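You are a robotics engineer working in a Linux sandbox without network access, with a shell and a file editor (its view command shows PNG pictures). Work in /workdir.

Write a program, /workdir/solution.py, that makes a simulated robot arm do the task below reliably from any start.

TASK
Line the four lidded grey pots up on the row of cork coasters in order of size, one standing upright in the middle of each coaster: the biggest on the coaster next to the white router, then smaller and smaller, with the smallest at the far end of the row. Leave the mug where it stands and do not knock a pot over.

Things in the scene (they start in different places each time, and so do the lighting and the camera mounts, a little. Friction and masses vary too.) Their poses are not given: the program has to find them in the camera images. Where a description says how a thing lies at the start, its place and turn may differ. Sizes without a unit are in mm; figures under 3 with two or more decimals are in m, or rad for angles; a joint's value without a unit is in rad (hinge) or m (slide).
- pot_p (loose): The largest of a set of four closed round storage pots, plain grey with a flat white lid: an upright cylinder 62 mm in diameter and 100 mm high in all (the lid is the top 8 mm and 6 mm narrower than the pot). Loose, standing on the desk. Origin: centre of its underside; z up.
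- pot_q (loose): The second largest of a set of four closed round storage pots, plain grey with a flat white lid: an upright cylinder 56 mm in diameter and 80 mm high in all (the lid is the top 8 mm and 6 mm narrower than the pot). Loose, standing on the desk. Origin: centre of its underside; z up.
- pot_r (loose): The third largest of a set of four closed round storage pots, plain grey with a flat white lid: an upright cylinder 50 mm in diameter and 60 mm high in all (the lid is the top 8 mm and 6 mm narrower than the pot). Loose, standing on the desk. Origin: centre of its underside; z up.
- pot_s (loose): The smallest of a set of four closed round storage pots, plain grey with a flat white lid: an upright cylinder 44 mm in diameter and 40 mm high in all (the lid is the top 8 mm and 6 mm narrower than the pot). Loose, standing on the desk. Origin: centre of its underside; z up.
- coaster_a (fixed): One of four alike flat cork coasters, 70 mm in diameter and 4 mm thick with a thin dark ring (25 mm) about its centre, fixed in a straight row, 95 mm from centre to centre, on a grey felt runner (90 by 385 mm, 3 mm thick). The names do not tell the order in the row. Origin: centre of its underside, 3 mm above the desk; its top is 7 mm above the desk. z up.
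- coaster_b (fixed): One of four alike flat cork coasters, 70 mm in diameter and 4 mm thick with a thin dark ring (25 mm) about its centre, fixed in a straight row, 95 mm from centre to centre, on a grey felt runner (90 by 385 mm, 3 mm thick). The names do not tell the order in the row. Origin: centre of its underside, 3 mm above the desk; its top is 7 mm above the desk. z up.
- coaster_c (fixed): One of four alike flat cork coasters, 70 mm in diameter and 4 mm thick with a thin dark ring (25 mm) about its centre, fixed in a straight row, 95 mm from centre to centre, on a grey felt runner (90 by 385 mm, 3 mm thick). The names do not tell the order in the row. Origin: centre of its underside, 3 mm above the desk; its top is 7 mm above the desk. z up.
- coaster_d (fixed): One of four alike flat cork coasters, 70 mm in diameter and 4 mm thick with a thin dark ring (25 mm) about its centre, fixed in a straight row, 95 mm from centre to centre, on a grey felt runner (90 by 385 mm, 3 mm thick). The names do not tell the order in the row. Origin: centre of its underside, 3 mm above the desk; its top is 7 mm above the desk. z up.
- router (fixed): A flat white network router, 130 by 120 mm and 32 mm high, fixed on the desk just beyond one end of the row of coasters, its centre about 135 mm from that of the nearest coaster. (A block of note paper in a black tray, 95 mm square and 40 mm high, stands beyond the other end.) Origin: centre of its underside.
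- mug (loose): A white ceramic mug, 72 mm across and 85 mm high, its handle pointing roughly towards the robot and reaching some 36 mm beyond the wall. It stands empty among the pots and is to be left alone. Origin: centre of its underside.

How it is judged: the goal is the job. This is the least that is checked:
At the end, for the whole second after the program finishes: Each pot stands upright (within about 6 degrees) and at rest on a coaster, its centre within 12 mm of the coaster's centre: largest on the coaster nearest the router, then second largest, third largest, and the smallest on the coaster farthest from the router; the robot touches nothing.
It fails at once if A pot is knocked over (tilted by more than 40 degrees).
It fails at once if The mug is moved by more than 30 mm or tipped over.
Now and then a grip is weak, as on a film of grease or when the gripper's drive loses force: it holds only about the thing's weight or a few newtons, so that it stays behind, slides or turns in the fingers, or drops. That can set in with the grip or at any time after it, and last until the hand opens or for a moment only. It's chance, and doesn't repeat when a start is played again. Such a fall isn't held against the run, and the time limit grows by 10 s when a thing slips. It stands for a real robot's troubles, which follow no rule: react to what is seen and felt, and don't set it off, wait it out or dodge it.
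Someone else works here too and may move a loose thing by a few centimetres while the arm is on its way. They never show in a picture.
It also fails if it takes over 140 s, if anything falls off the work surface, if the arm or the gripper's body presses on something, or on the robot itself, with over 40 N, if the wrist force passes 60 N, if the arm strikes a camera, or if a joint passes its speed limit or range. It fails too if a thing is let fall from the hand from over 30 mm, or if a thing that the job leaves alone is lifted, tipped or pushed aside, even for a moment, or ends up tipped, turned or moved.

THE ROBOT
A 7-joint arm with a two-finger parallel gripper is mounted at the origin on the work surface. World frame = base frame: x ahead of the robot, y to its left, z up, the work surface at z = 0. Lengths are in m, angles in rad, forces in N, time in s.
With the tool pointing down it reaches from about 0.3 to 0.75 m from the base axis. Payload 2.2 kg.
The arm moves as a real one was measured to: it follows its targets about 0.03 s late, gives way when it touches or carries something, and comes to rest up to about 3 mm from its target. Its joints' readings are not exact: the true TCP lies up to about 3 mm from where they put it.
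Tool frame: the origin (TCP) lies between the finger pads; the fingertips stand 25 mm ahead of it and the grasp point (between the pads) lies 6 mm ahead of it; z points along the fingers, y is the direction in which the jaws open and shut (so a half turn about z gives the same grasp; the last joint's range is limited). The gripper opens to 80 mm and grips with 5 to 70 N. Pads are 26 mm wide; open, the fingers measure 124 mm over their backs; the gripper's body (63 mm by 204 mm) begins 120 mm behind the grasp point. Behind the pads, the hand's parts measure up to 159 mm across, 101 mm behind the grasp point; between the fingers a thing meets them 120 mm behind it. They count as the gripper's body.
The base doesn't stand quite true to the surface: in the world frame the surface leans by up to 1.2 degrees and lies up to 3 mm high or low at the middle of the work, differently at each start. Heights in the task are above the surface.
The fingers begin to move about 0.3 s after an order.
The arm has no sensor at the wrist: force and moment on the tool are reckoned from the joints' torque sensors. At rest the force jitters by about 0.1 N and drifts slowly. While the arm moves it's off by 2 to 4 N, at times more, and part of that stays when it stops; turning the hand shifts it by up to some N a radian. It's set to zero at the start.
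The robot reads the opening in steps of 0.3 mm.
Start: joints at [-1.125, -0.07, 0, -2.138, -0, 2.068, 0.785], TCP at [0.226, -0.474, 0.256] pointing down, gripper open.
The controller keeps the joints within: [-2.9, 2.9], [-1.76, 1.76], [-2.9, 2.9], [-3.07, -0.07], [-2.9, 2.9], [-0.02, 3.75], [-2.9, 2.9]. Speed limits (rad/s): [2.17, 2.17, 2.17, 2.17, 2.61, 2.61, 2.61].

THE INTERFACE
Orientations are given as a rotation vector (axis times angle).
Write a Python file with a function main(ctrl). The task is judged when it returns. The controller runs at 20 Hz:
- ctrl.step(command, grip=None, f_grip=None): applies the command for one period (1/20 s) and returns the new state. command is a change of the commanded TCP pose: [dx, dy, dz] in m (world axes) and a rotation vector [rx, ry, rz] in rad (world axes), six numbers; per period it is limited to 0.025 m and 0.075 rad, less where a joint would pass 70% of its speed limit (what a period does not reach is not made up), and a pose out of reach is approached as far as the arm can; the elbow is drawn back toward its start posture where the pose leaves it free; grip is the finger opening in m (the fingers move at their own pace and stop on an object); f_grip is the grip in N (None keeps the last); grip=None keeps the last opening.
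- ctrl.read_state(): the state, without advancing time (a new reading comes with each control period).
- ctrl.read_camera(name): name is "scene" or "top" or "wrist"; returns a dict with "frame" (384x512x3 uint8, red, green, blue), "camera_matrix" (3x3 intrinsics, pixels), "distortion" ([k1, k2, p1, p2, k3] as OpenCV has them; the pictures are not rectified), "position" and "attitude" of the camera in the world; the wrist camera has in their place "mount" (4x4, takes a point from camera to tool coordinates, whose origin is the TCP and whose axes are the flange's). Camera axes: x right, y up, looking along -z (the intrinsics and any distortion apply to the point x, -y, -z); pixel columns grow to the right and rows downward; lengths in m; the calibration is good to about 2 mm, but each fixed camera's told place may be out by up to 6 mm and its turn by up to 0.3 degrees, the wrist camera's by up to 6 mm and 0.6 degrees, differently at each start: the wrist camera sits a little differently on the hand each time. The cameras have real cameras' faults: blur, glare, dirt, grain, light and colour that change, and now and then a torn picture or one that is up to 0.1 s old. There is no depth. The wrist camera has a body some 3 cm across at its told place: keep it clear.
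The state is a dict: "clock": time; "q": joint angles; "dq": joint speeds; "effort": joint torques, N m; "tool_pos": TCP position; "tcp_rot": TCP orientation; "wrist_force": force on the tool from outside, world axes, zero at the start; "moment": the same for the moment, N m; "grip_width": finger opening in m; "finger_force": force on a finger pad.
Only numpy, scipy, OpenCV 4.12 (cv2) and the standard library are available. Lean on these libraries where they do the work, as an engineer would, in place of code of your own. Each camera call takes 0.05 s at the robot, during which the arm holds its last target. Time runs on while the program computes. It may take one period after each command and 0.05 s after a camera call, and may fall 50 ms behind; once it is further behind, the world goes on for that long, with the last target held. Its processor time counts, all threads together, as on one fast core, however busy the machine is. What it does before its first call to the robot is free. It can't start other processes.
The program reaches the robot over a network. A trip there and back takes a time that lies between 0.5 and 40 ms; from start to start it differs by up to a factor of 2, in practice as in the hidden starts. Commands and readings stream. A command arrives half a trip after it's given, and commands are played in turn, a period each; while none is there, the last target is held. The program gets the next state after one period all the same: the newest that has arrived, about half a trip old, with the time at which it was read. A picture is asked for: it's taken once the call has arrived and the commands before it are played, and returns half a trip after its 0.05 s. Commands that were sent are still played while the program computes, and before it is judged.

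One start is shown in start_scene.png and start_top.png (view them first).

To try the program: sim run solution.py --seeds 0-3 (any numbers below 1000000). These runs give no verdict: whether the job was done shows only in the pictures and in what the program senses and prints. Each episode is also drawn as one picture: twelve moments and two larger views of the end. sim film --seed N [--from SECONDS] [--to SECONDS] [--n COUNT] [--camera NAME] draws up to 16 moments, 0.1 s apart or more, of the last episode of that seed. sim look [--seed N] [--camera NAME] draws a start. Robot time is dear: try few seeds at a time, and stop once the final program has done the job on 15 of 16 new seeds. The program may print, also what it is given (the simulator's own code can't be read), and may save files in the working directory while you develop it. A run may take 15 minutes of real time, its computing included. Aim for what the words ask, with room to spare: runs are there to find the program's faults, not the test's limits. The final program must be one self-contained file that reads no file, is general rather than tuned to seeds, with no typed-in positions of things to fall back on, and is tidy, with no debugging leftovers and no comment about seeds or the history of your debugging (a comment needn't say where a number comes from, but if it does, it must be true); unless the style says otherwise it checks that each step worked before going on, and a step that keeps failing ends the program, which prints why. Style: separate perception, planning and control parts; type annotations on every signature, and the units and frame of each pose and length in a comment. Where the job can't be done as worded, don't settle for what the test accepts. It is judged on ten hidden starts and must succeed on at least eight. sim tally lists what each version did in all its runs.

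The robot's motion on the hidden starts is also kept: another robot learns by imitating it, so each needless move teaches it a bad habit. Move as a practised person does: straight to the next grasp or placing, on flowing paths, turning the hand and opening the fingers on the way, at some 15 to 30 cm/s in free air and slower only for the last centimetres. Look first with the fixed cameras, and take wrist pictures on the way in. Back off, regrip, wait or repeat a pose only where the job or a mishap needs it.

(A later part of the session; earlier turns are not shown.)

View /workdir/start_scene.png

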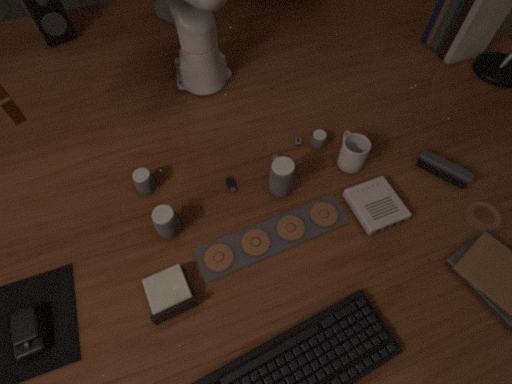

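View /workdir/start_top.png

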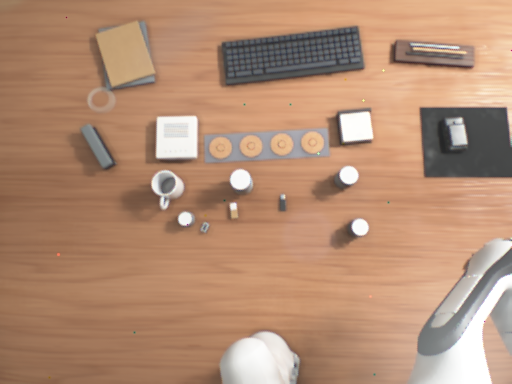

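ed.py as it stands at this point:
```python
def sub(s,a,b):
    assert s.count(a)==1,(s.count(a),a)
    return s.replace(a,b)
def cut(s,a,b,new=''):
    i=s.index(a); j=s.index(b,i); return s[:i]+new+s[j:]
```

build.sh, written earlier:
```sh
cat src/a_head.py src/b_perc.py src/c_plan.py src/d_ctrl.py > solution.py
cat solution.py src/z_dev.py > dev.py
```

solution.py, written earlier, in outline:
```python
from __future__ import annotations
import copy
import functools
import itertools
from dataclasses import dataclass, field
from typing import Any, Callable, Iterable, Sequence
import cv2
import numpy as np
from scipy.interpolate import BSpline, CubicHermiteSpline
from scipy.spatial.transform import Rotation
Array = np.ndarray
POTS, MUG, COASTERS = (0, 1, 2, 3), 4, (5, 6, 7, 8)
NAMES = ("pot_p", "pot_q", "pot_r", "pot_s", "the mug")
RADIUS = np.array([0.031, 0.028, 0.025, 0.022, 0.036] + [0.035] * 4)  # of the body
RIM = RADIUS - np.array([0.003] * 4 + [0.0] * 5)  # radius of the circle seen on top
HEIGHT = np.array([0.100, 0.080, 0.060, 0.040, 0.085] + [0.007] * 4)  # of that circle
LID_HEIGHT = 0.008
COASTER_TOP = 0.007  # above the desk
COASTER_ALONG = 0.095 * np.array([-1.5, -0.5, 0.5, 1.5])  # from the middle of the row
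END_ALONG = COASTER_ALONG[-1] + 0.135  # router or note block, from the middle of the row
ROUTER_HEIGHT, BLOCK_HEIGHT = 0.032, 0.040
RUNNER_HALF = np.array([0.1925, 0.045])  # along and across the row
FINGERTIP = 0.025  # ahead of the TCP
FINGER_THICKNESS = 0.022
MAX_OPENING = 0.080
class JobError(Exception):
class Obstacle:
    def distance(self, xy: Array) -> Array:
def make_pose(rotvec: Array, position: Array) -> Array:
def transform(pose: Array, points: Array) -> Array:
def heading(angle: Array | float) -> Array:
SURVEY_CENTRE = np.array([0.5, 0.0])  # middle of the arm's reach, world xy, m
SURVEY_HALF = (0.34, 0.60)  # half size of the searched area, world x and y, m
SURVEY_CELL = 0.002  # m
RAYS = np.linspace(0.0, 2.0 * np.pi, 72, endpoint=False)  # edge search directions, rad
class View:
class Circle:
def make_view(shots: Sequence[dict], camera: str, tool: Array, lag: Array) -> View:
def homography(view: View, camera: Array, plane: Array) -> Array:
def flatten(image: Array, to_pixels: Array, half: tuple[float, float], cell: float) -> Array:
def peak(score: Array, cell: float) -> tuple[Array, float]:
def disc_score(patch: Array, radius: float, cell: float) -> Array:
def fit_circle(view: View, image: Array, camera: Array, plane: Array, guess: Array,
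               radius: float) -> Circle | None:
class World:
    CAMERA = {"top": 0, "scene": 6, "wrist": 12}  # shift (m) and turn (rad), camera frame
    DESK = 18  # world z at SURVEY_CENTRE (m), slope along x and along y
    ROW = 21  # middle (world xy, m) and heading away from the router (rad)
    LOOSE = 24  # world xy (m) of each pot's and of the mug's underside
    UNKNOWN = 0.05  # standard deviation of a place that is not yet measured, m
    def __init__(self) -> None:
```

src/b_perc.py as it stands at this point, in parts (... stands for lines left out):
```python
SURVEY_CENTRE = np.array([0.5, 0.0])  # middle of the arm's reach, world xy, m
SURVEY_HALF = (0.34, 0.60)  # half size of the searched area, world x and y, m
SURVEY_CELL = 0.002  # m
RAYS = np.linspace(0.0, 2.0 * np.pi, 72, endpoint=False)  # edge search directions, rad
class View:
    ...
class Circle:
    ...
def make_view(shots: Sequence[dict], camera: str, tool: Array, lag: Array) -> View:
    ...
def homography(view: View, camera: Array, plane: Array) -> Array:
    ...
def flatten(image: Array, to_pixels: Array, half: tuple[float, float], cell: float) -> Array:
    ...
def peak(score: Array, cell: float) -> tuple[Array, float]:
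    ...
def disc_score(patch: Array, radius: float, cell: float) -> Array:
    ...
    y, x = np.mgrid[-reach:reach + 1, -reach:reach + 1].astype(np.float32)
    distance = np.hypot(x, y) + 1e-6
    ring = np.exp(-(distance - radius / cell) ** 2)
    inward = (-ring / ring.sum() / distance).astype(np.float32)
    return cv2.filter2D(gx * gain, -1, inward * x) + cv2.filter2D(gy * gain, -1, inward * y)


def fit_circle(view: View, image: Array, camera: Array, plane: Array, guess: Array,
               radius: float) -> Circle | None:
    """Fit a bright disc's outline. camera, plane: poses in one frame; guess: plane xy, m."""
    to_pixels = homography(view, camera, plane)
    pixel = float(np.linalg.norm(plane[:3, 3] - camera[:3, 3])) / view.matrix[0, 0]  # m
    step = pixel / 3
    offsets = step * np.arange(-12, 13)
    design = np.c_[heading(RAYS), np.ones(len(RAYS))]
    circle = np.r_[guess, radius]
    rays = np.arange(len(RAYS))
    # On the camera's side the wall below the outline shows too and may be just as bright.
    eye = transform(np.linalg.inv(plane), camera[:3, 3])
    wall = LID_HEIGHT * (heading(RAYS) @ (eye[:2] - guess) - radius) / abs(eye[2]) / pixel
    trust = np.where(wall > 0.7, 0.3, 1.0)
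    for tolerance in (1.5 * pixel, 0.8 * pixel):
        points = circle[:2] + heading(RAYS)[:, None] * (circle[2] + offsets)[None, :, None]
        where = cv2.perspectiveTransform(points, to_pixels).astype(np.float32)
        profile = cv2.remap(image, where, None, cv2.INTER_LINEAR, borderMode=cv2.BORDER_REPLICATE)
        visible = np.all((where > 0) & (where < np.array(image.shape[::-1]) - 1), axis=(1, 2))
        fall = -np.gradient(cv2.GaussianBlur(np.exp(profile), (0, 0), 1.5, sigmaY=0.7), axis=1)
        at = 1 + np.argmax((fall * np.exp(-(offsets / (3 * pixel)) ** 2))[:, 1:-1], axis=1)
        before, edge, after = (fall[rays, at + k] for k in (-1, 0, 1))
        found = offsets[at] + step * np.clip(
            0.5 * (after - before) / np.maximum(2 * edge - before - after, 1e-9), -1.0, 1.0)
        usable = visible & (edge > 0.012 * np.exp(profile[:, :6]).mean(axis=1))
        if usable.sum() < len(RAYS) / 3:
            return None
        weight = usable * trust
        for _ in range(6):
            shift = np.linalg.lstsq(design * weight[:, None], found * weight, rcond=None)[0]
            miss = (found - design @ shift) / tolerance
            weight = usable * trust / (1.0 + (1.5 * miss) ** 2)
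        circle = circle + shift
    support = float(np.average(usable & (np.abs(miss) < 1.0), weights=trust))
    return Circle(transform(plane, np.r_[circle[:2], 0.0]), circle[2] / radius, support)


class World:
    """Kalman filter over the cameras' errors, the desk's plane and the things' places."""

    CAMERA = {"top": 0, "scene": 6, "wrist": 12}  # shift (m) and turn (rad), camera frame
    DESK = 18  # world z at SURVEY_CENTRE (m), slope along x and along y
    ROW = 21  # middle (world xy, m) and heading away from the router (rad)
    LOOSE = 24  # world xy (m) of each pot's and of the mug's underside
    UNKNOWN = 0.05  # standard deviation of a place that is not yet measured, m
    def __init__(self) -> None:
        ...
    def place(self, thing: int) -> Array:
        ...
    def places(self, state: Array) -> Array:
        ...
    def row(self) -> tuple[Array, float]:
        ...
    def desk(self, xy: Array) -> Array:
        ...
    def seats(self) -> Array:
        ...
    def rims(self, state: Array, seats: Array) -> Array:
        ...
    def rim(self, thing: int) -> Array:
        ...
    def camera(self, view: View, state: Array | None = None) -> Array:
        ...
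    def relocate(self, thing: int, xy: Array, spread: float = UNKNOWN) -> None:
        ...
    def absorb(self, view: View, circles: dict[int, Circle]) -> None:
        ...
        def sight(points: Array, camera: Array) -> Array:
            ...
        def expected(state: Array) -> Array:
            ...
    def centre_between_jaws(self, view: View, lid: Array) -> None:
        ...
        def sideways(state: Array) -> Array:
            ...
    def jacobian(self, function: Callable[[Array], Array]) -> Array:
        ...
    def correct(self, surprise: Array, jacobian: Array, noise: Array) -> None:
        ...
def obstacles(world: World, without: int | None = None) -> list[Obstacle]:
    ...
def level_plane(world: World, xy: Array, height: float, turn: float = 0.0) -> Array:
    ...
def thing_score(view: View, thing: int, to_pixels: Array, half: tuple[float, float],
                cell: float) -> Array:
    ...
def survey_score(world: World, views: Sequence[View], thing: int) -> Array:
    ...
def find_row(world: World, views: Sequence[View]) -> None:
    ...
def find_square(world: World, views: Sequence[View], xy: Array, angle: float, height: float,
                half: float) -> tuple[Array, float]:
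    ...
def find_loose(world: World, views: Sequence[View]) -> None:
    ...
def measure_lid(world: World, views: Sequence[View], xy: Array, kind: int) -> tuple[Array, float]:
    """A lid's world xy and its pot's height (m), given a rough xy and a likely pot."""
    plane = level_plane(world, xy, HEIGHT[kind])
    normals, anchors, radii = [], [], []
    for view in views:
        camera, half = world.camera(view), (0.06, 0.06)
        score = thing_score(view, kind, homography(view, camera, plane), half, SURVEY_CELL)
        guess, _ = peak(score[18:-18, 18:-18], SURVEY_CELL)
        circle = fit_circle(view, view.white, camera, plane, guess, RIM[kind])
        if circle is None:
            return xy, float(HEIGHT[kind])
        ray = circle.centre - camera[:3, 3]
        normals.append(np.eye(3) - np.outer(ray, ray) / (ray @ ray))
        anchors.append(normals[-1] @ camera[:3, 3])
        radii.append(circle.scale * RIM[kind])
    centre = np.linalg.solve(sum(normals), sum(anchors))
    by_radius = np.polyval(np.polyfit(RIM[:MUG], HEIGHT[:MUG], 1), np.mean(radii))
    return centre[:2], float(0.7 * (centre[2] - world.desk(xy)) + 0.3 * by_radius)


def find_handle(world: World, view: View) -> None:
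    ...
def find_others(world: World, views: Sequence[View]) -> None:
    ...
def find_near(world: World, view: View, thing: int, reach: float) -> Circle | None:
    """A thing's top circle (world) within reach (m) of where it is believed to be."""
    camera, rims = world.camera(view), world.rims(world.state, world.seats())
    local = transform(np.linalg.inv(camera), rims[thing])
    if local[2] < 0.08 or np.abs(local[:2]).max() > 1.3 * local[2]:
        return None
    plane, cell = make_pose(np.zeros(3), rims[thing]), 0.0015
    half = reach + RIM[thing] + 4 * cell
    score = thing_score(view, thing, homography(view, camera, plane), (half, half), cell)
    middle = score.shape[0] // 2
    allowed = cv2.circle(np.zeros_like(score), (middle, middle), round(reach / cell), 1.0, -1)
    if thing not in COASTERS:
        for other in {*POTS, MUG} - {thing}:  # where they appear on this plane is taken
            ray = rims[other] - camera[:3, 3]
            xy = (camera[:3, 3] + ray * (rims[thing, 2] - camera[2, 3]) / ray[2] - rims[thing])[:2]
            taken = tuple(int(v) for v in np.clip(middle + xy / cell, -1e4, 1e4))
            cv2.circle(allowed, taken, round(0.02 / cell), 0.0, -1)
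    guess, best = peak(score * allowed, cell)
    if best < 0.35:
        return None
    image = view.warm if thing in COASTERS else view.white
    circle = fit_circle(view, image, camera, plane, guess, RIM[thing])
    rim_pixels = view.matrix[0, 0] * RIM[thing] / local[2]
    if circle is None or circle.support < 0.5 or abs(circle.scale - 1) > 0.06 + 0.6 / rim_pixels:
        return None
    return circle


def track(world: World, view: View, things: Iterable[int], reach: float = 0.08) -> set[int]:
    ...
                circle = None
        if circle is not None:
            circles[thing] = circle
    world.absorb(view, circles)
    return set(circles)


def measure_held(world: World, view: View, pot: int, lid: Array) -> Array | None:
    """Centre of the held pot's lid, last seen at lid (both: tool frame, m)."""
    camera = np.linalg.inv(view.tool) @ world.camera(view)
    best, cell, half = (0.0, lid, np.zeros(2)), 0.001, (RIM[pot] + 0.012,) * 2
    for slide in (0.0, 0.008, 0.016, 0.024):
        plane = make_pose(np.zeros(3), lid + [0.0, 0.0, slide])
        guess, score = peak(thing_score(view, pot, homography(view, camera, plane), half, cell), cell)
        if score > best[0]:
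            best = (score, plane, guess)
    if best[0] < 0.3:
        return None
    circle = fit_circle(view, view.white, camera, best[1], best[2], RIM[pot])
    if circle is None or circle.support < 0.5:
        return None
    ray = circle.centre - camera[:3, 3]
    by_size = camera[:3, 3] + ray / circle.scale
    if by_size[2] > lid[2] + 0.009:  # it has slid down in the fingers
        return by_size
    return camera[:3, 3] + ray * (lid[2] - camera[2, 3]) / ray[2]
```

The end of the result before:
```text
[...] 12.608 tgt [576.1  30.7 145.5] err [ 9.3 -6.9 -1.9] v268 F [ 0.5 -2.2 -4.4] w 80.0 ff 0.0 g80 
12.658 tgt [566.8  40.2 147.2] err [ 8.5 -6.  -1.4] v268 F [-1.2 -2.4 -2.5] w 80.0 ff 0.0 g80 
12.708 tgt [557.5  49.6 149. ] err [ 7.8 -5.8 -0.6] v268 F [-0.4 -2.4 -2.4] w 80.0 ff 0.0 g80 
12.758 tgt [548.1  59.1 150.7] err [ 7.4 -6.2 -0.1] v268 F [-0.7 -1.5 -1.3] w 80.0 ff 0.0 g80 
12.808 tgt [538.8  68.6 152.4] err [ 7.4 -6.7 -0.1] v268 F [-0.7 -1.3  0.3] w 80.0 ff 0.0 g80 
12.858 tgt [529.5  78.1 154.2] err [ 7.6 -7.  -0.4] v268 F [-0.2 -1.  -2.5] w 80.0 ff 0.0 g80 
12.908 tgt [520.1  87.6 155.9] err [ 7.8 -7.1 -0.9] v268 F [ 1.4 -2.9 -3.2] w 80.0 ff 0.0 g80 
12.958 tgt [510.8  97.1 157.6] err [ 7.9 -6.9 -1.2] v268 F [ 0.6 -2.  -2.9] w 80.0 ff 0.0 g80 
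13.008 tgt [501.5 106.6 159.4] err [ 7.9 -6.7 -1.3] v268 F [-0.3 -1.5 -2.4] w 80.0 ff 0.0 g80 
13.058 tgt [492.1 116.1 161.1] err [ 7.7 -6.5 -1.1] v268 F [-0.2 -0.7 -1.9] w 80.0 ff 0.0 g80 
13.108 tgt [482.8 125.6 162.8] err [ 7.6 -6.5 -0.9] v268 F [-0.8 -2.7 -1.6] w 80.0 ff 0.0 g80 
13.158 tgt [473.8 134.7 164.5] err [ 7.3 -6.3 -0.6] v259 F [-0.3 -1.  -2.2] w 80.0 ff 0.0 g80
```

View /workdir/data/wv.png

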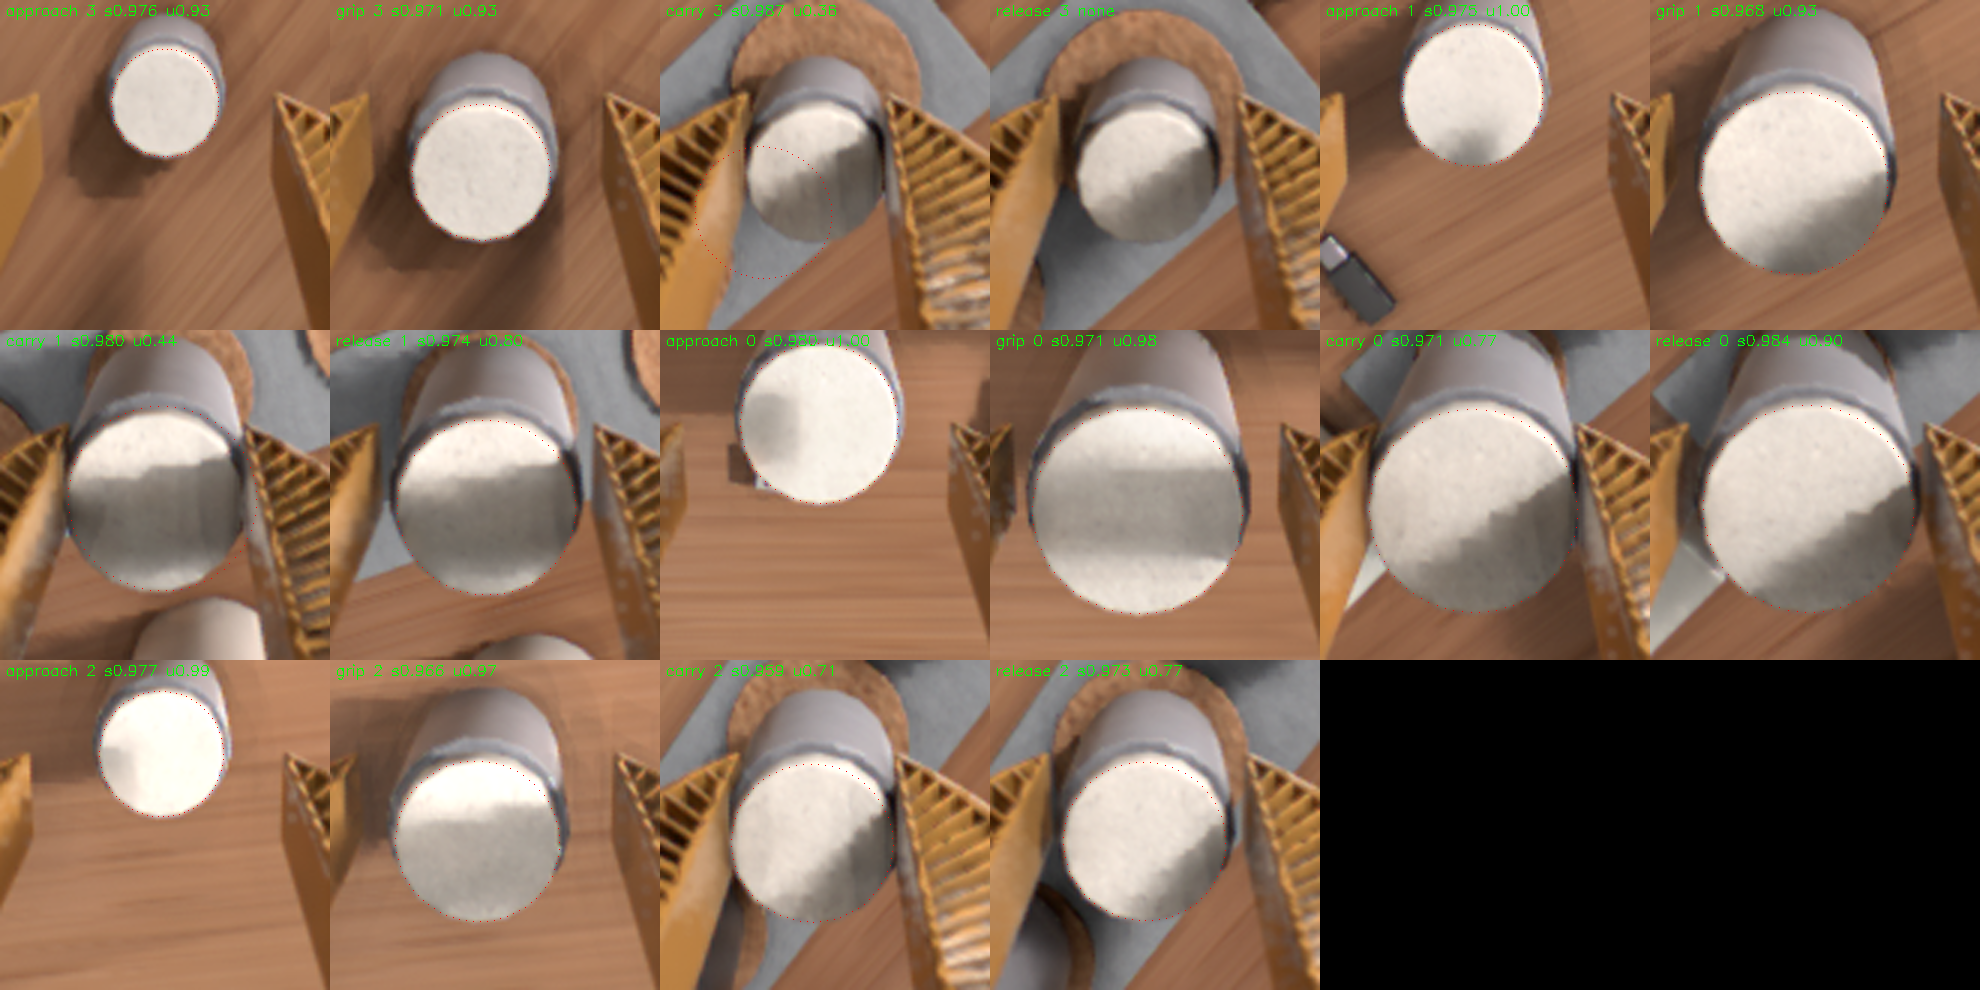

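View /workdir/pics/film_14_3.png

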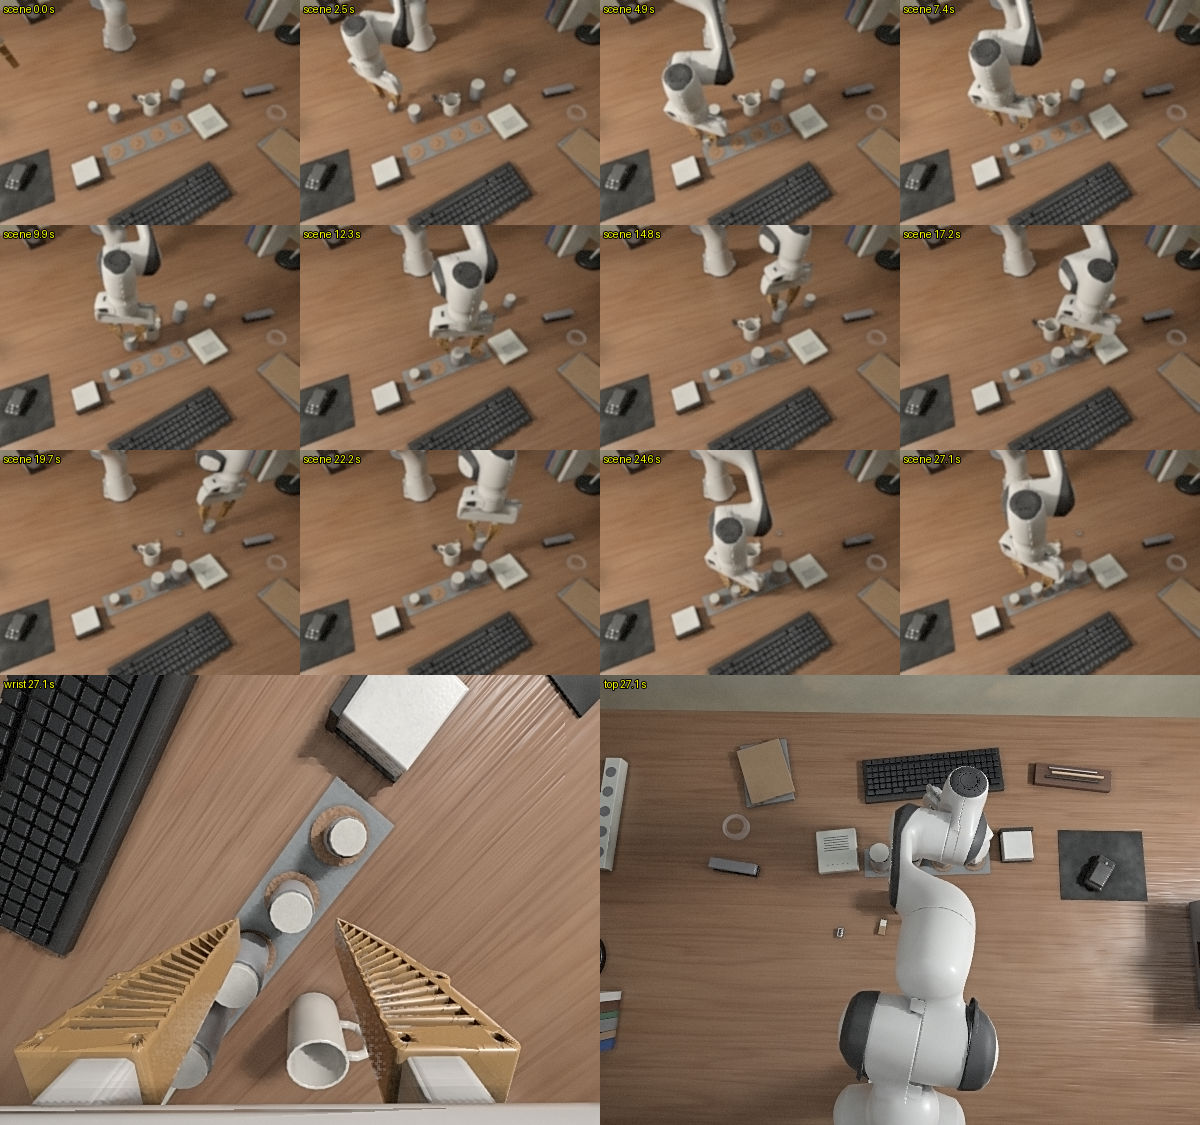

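```bash
cd /workdir; python3 - <<'E'
from ed import *
s=open('src/b_perc.py').read()
s=cut(s,"def fit_circle","class World",'''def edge_strength(view: View, thing: int, where: Array) -> Array:
    """How much like a thing's outline each step outward is. where: pixels (rays, steps, 2)."""
    def relative_slope(image: Array) -> Array:
        profile = cv2.remap(image, where, None, cv2.INTER_LINEAR, borderMode=cv2.BORDER_REPLICATE)
        profile = cv2.GaussianBlur(np.exp(profile), (0, 0), 1.5, sigmaY=0.7)
        return np.gradient(profile, axis=1) / profile.mean(axis=1, keepdims=True)

    if thing in COASTERS:
        return -relative_slope(view.warm)
    whiter = relative_slope(view.white)
    if view.camera != "wrist":
        return -whiter
    # In the hand's shadow a lid may be darker than the felt, but never warmer than the wood.
    return np.maximum.reduce([-whiter, 0.5 * whiter, 0.7 * relative_slope(view.warm)])


def fit_circle(view: View, thing: int, camera: Array, plane: Array, guess: Array) -> Circle | None:
    """Fit a thing's top circle. camera, plane: poses in one frame; guess: plane xy, m."""
    to_pixels = homography(view, camera, plane)
    eye = transform(np.linalg.inv(plane), camera[:3, 3])
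    pixel = float(np.linalg.norm(eye)) / view.matrix[0, 0]  # m
    step = pixel / 3
    offsets = step * np.arange(-12, 13)
    outward, rays = heading(RAYS), np.arange(len(RAYS))
    design = np.c_[outward, np.ones(len(RAYS))]
    circle = np.r_[guess, RIM[thing]]
    # On the camera's side the wall below the outline shows too and may be just as bright.
    wall = LID_HEIGHT * (outward @ (eye[:2] - guess) - RIM[thing]) / abs(eye[2]) / pixel
    trust = np.where(wall > 0.7, 0.3, 1.0)
    for tolerance in (1.5 * pixel, 0.8 * pixel):
        points = circle[:2] + outward[:, None] * (circle[2] + offsets)[None, :, None]
        where = cv2.perspectiveTransform(points, to_pixels).astype(np.float32)
        strength = edge_strength(view, thing, where)
        at = 1 + np.argmax((strength * np.exp(-(offsets / (3 * pixel)) ** 2))[:, 1:-1], axis=1)
        before, edge, after = (strength[rays, at + k] for k in (-1, 0, 1))
        found = offsets[at] + step * np.clip(
            0.5 * (after - before) / np.maximum(2 * edge - before - after, 1e-9), -1.0, 1.0)
        inside = (where > 0) & (where < np.array(view.white.shape[::-1]) - 1)
        usable = inside.all(axis=(1, 2)) & (edge > 0.014)
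        if usable.sum() < len(RAYS) / 3:
            return None
        weight = usable * trust
        for _ in range(6):
            shift = np.linalg.lstsq(design * weight[:, None], found * weight, rcond=None)[0]
            miss = (found - design @ shift) / tolerance
            weight = usable * trust / (1.0 + (1.5 * miss) ** 2)
        circle = circle + shift
    support = float(np.average(usable & (np.abs(miss) < 1.0), weights=trust))
    return Circle(transform(plane, np.r_[circle[:2], 0.0]), circle[2] / RIM[thing], support)


def best_circle(view: View, thing: int, camera: Array, plane: Array,
                guesses: Iterable[Array]) -> Circle | None:
    """The best fit of about the right size from several guesses; arguments as for fit_circle."""
    rim_pixels = view.matrix[0, 0] * RIM[thing] / np.linalg.norm(plane[:3, 3] - camera[:3, 3])
    best = None
    for guess in guesses:
        circle = fit_circle(view, thing, camera, plane, guess)
        if circle is None or abs(circle.scale - 1.0) > 0.06 + 0.6 / rim_pixels:
            continue
        if circle.support > (best.support if best else 0.6):
            best = circle
            if best.support > 0.85:
                break
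    return best


''')
s=sub(s,"fit_circle(view, view.white, camera, plane, guess, RIM[kind])","fit_circle(view, kind, camera, plane, guess)")
s=cut(s,"    if best < 0.35:\n        return None\n    image","def track",'''    guesses = [guess] if best > 0.35 else []
    if view.camera == "wrist" and best > 0.15:  # a shadow may have misled the search
        guesses.append(np.zeros(2))
    return best_circle(view, thing, camera, plane, guesses)


''')
i=s.index("def measure_held")
s=s[:i]+'''def measure_held(world: World, view: View, pot: int, lid: Array) -> Array | None:
    """Centre of the held pot's lid, which may have slid on from lid (both: tool frame, m)."""
    camera = np.linalg.inv(view.tool) @ world.camera(view)
    circles = []
    for slide in np.arange(0.0, 0.026, 0.005):
        plane = make_pose(np.zeros(3), lid + [0.0, 0.0, slide])
        guesses = [np.array([0.0, side]) for side in (0.0, -0.003, 0.003)]
        if circle := best_circle(view, pot, camera, plane, guesses):
            circles.append(circle)
            if circle.support > 0.75:
                break
    if not circles:
        return None
    ray = max(circles, key=lambda circle: circle.support).centre - camera[:3, 3]
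    return camera[:3, 3] + ray * (lid[0] - camera[0, 3]) / ray[0]

'''
open('src/b_perc.py','w').write(s)
E
sh build.sh
cat > ev.py <<'E'
import pickle,sys,glob,time,numpy as np,cv2
cv2.setNumThreads(1)
from solution import *
np.set_printoptions(precision=1,suppress=True,linewidth=220)
sc={}
for f in sys.argv[1:]:
  L=pickle.load(open(f,'rb')); print(f)
  for i,l in enumerate(L):
    if l[0]=='phase': ph=l[1]; pot=l[2][0] if l[2] else None; arg=l[2]
    if l[0]=='cam' and l[1]=='wrist': shot=l[2]; st=L[i+1][1]
    if l[0]=='track' and l[1]=='wrist':
        w=World(); w.state=l[4][0].copy()
        v=make_view([shot],'wrist',np.eye(4),l[3]); v.pose=l[2]; v.tool=v.pose@np.diag([1.,-1,-1,1])@np.linalg.inv(shot['mount'])
        t=''
        if ph=='carry':
            t0=time.process_time(); r=measure_held(w,v,pot,arg[1]); t='HELD %s %.0fms'%(None if r is None else (r-arg[1])*1000,1000*(time.process_time()-t0))
        cov=[c for c in COASTERS for p in POTS if np.linalg.norm(w.place(p)-w.place(c))<.05]
        for k in l[5]:
            if k in cov: continue
            c=find_near(w,v,k,0.02)
            if c is not None:
                t+=' %s%d:s%.3f u%.2f %s'%('*'*(k==pot),k,c.scale,c.support,(c.centre-w.rim(k))[:2]*1000)
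                if c.support>.8: sc.setdefault((ph,min(k,5) if k>3 else 0),[]).append(c.scale)
            elif k==pot: t+=' MISSING'
        print(' %.1f'%st['clock'],ph[:4],t)
for k in sorted(sc): print(k,len(sc[k]),'%.3f %.3f'%(np.mean(sc[k]),np.std(sc[k])))
E
python3 ev.py data/r_*.pkl
```

```text
data/r_27498.pkl
 2.4 appr  1:s0.974 u0.61 [-0.8  2.7] *3:s0.976 u0.93 [-1.7  1.9] 8:s1.004 u0.91 [0.6 2.9]
 3.1 grip  *3:s0.971 u0.93 [ 0.1 -0.4]
 5.3 carr HELD [0.  1.3 0. ] 2ms
 6.1 rele  *3:s0.984 u0.81 [-1.7  0.2]
 6.8 sear  1:s1.030 u0.66 [-0.4  0.9] *3:s0.988 u0.98 [-1.8 -0.2]
 8.0 appr  *1:s0.975 u1.00 [0.5 0.6] 3:s0.987 u0.69 [-0.3 -0.2] 5:s0.992 u0.88 [1.3 2.7] 6:s0.997 u0.91 [0.8 1.5] 7:s0.996 u1.00 [0.2 0.7]
 8.7 grip  *1:s0.969 u0.93 [-0.1  0.5] 6:s0.995 u0.88 [0.4 0.8] 7:s0.997 u0.94 [0.3 0.2]
 10.7 carr HELD [0.  0.5 5.5] 5ms 3:s0.972 u1.00 [-0.8 -1.3] 4:s1.025 u0.64 [ 1.2 -0.4] 5:s0.988 u0.72 [-1.1  0.2] 7:s0.996 u1.00 [-0.8 -0.6]
 11.9 rele  *1:s0.978 u0.89 [ 4.1 -1.3] 3:s0.971 u1.00 [-0.1 -0.2] 7:s0.994 u1.00 [-0.1  0.1]
 13.6 appr  *0:s0.980 u1.00 [-0.3 -0.3] 2:s0.977 u0.95 [-0.1 -0.4] 4:s0.977 u0.98 [-0.5  0.5] 5:s0.988 u0.74 [-1.1 -1.1]
 14.3 grip  *0:s0.971 u0.96 [-0.1 -0. ] 2:s0.978 u0.96 [ 0.3 -0.7] 4:s0.973 u1.00 [0.3 0. ]
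 16.4 carr HELD [0.  0.3 0.4] 2ms 1:s0.981 u0.98 [-0.4 -0.8] 4:s0.969 u0.72 [-1.  -1.1] 7:s0.990 u0.99 [-1.1 -1.7]
 17.4 rele  *0:s0.986 u0.93 [ 0.1 -0.3] 1:s0.981 u1.00 [ 0.  -0.3] 4:s0.958 u0.61 [-0.  -1.2] 7:s0.992 u0.98 [-0.  -0.7]
 19.4 appr  *2:s0.977 u0.99 [-0.3 -0.4]
 20.1 grip  *2:s0.966 u0.97 [0.  0.1]
 24.0 carr HELD [0.  0.5 0.8] 5ms 3:s0.982 u1.00 [0.5 0.3]
 24.9 rele  *2:s0.976 u0.82 [0.5 0.5] 3:s0.979 u0.98 [0.3 0.1]
 25.7 with  2:s0.978 u0.99 [ 0.  -0.1] 3:s0.985 u0.98 [-0.3  0.1]
data/r_28124.pkl
 2.0 appr  *2:s0.970 u0.92 [-6.8  0.2]
 2.7 grip  *2:s0.959 u0.90 [ 0.  -0.3]
 6.0 carr HELD [ 0.   0.1 -0.6] 2ms 4:s0.992 u0.99 [-4.   0.5] 5:s1.006 u1.00 [-4.8 -1.9] 6:s0.999 u1.00 [-4.2 -1. ]
 7.0 rele  *2:s0.976 u0.71 [0.6 0.2] 4:s0.985 u0.94 [-1.1  0.3] 5:s0.999 u0.99 [-0.8 -0.6] 6:s0.994 u1.00 [-0.9  0. ]
 8.8 appr  1:s0.980 u1.00 [-1.4  0.3] *3:s0.976 u0.97 [-0.5 -0. ] 8:s0.995 u1.00 [-2.2 -1.6]
 9.5 grip  *3:s0.977 u0.97 [-0.2  0.4] 8:s0.999 u0.95 [-0.2 -0.6]
 11.6 carr HELD [ 0.   0.2 -1.7] 1ms 5:s0.967 u0.68 [ 0.7 -0.4]
 12.8 rele  *3:s0.969 u0.96 [0.9 0.9]
 14.3 appr  0:s0.986 u0.83 [-0.6 -0.1] *1:s0.985 u0.98 [-0.   0.7] 2:s0.978 u1.00 [-0.7  1.6] 3:s0.974 u0.66 [-1.2 -0.1] 4:s0.966 u0.66 [0.5 0.9] 5:s0.992 u1.00 [-0.3  1.3] 6:s0.991 u1.00 [-0.8  1.6]
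 15.0 grip  *1:s0.977 u0.97 [-0.2  0.3] 2:s0.978 u1.00 [-0.7  0.7] 4:s0.976 u0.61 [0.2 1.3] 6:s0.991 u0.99 [-0.8  0.9]
 17.0 carr HELD [ 0.  -0.  -0.5] 1ms 2:s0.978 u0.98 [-0.   0.9] 3:s0.980 u1.00 [-0.1  1.1]
 18.2 rele  *1:s0.978 u0.98 [-0.3  0.7] 2:s0.985 u0.95 [-0.1  0.8] 3:s0.973 u0.90 [-0.   1.6]
 20.2 appr  *0:s0.985 u1.00 [-0.  -1.1] 2:s0.972 u1.00 [-1.2  0.3] 3:s0.970 u1.00 [-1.2 -0.3] 4:s0.976 u0.62 [-0.8  0.6]
 21.0 grip  *0:s0.978 u0.93 [-0.1 -0.5] 3:s0.967 u1.00 [-0.3 -0.2]
 24.3 carr HELD [ 0.  -0.1 -0.7] 2ms 1:s0.983 u1.00 [0.2 0.9] 2:s1.000 u0.65 [0.3 1.3]
 25.2 rele  *0:s0.983 u0.97 [0.4 1.5] 1:s0.982 u0.95 [0.  0.6] 4:s0.995 u0.71 [-0.2 -0.2]
 26.0 with  0:s0.985 u0.97 [0.  0.8] 1:s0.987 u1.00 [-0.   0.4] 2:s0.984 u0.90 [-0.1  1.1]
data/r_28896.pkl
 3.0 appr  1:s0.959 u0.89 [ 5.8 -4.8] *3:s0.969 u0.96 [ 4.1 -0.9] 5:s0.969 u1.00 [ 0.8 -2. ] 6:s1.001 u0.64 [-0.6 -4.7]
 3.7 grip  *3:s1.002 u0.90 [-0.3  1.3] 5:s1.001 u0.95 [0.3 1.2]
 6.2 carr HELD [ 0.   0.3 -2.2] 2ms 7:s0.996 u1.00 [-1.  -1.4]
 7.3 rele  *3:s0.972 u0.64 [ 1.1 -1. ] 7:s0.996 u1.00 [-0.4 -0.8]
 8.7 appr  1:s0.977 u1.00 [0.8 0.7] *2:s0.986 u0.96 [-0.5  0.1] 3:s0.990 u1.00 [-0.6 -0.2] 6:s0.994 u0.64 [-0.2  0.7] 7:s0.990 u1.00 [-0.7  0.3]
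 9.4 grip  *2:s0.967 u0.89 [-0.3  0.1] 3:s0.984 u0.95 [-0.1 -0.4] 7:s0.991 u1.00 [-0.1 -0.2]
 11.1 carr HELD [ 0.   0.2 -0.6] 2ms 1:s0.977 u0.92 [0.1 0.3] 5:s0.989 u0.98 [-0.2  0.1] 6:s0.993 u1.00 [-0.2  0.1]
 12.2 rele  1:s0.976 u0.87 [-0.3 -0.1] *2:s0.982 u0.77 [-0.8 -0.1] 5:s0.994 u0.71 [ 0.  -0.3] 6:s0.996 u1.00 [-0. -0.]
 13.6 appr  0:s0.990 u1.00 [1.1 0.4] *1:s0.987 u1.00 [0.4 0.6] 2:s0.983 u0.91 [-0.5  0.6] 3:s0.973 u0.86 [-0.3  1.4] 5:s0.991 u1.00 [-0.4  0.8] 6:s0.993 u1.00 [-0.2  0.6]
 14.3 grip  *1:s0.985 u0.93 [0.5 0.4] 2:s0.982 u0.91 [0.1 0.1] 5:s0.992 u0.66 [0.3 0.3] 6:s0.994 u1.00 [0.2 0.3]
 15.9 carr HELD [ 0.   0.2 -0.5] 2ms 5:s0.993 u0.99 [-0.   0.2]
 16.7 rele  *1:s0.983 u0.78 [-0.5  0.2] 5:s0.993 u1.00 [0.2 0.2]
 18.5 appr  *0:s0.992 u0.99 [0.9 1.1] 5:s0.994 u1.00 [-0.1  0.9]
 19.2 grip  *0:s0.990 u0.93 [0.6 0.7] 5:s0.995 u0.97 [0.7 0.7]
 21.2 carr HELD [ 0.   0.1 -0.5] 1ms
 22.0 rele  *0:s0.994 u0.89 [-0.8  0.1]
 22.8 with  0:s0.990 u1.00 [-0.4  0.1]
data/r_29188.pkl
 2.3 appr  *3:s0.989 u0.88 [-1.3  2.5] 8:s0.988 u0.88 [-5.3  3.7]
 3.6 grip  *3:s0.995 u0.86 [-3.6  2.2]
 5.4 carr HELD [ 0.   0.3 -3.4] 2ms
 6.3 rele  *3:s1.033 u0.89 [-1.2  1.8]
 8.0 appr  *0:s0.992 u0.87 [-3.4  0.8] 4:s0.990 u0.98 [-3.   3.1] 5:s1.008 u1.00 [-4.   1.1] 6:s1.006 u1.00 [-4.4  0.7] 7:s1.001 u0.88 [-5.   0.7]
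 9.1 grip  *0:s0.988 u0.89 [-1.4  1.7] 4:s1.002 u0.96 [-1.1 -0.6] 5:s1.007 u0.91 [1.2 2.1] 6:s1.012 u0.99 [0.5 0.4]
 10.8 carr HELD [ 0.  -0.3 -3.1] 2ms 6:s0.993 u1.00 [0.1 0.8] 7:s0.992 u1.00 [0.2 1.5]
 11.8 rele  *0:s0.998 u0.88 [-2.6  0.7] 6:s1.008 u0.82 [-0.9 -0. ] 7:s1.006 u0.99 [-1.1 -0.8]
 13.2 appr  *1:s0.987 u0.86 [ 0.2 -0.6] 2:s0.922 u0.71 [-0.3 -1.6]
 14.5 grip  *1:s0.972 u0.86 [-0.8  0.4] 2:s0.986 u0.99 [-1.1  0.4]
 16.7 sear  *1:s1.008 u0.86 [-3.5 -0.7] 2:s0.965 u0.75 [-1.   0.3] 6:s0.997 u0.69 [-1.2  0.6] 7:s1.002 u0.99 [-1.3  0.6]
 17.3 appr  *1:s0.990 u0.89 [3.  0.1] 2:s0.973 u0.92 [ 3.  -3.1] 6:s0.985 u0.64 [-0.9  2.6] 7:s0.988 u0.99 [-0.7  4. ]
 18.6 grip  *1:s0.966 u0.78 [-1.3 -0.1] 2:s0.990 u0.98 [-0.7  0.9]
 20.4 carr HELD [ 0.   0.  -2.7] 1ms 0:s0.980 u0.88 [1.1 1.2]
 21.5 rele  0:s1.006 u0.98 [-0.2  1.9] *1:s0.991 u0.96 [-1.4 -1. ]
 23.6 appr  *2:s0.988 u0.89 [0.9 1.4]
 24.9 grip  *2:s0.967 u0.92 [-0.9 -0.7]
 27.5 carr HELD [ 0.  -0.2 -1.2] 1ms 1:s0.964 u0.94 [0.7 0. ]
 28.6 rele  1:s1.001 u0.95 [0.1 1.2] *2:s1.001 u1.00 [-0.5 -0.2] 3:s0.924 u0.65 [-1.5 -0.3]
 29.4 with  1:s1.001 u0.90 [-0.5  1.2] 2:s1.022 u0.83 [0.3 1.5] 3:s0.955 u0.67 [-1.4  0.2]
data/r_29353.pkl
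 2.5 appr  *1:s0.991 u1.00 [-0.5  2.3] 2:s0.991 u0.99 [0.2 2.2] 3:s0.993 u0.95 [0.1 4.7] 8:s0.998 u0.71 [-1.5  3.9]
 3.2 grip  *1:s0.984 u0.97 [-0.1  0.3] 2:s0.984 u1.00 [0.6 0.3]
 6.1 carr HELD [ 0.  -0.1 -0.8] 1ms 7:s1.004 u1.00 [-2.6 -1.7] 8:s1.007 u0.99 [-2.8 -2.6]
 7.2 rele  *1:s0.982 u0.97 [-0.2 -0.8] 7:s0.996 u1.00 [-0.7 -0.2] 8:s0.998 u0.97 [-0.5 -0.7]
 8.6 appr  0:s0.967 u0.72 [-0.5  0.7] 1:s0.977 u0.95 [-0.3 -0.2] *3:s0.977 u1.00 [ 0.4 -0.1] 5:s0.996 u0.89 [-0.8 -0.2] 7:s0.995 u1.00 [-0.3 -0. ]
 9.3 grip  1:s0.978 u0.95 [-0.3 -0.5] *3:s0.971 u1.00 [0.3 0. ] 7:s0.993 u0.91 [-0.3  0. ]
 11.2 carr HELD [ 0.  -0.1  0.2] 1ms 2:s0.979 u0.92 [-1.3 -1.1]
 12.4 rele  2:s0.998 u0.62 [-0.1 -0.9] *3:s0.972 u0.99 [-0.9 -0. ]
 13.8 appr  *2:s0.984 u1.00 [0.5 0.3] 3:s0.976 u0.93 [0.  0.1] 7:s0.995 u0.91 [0.2 1.8]
 14.5 grip  *2:s0.982 u1.00 [0.2 0.2]
 16.7 carr HELD [ 0.  -0.  -0.9] 1ms 3:s0.973 u1.00 [-0.  -0.3]
 17.9 rele  *2:s0.980 u0.94 [-0.6  0. ] 3:s0.970 u1.00 [0.2 0.1]
 19.6 appr  *0:s0.985 u1.00 [-0.5 -0.4] 4:s1.020 u0.64 [-0.9 -2.2] 5:s0.999 u1.00 [-0.6 -0.8]
 20.3 grip  *0:s0.982 u1.00 [-0.5 -0.4] 5:s0.996 u0.77 [-0.7 -0.7]
 22.3 carr HELD [ 0.   0.1 -0.6] 2ms 1:s0.982 u1.00 [-0.3 -0.1] 2:s0.985 u0.94 [-0.2 -0.8]
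 23.2 rele  *0:s0.982 u0.94 [-1.4  0.1] 1:s0.977 u1.00 [-0.  -0.1] 2:s0.984 u0.65 [ 0.1 -0.4]
 23.9 with  0:s0.985 u1.00 [ 0.  -0.3] 1:s0.979 u1.00 [-0.2 -0.2] 2:s0.984 u1.00 [-0.2 -0.1]
('approach', 0) 38 0.981 0.008
('approach', 4) 2 0.983 0.006
('approach', 5) 21 0.994 0.008
('carry', 0) 13 0.978 0.005
('carry', 4) 1 0.992 0.000
('carry', 5) 12 0.997 0.006
('grip', 0) 29 0.979 0.010
('grip', 4) 2 0.988 0.014
('grip', 5) 11 0.998 0.006
('release', 0) 27 0.985 0.014
('release', 4) 1 0.985 0.000
('release', 5) 11 0.997 0.005
('search', 0) 2 0.998 0.010
('search', 5) 1 1.002 0.000
('withdraw', 0) 11 0.989 0.012
```

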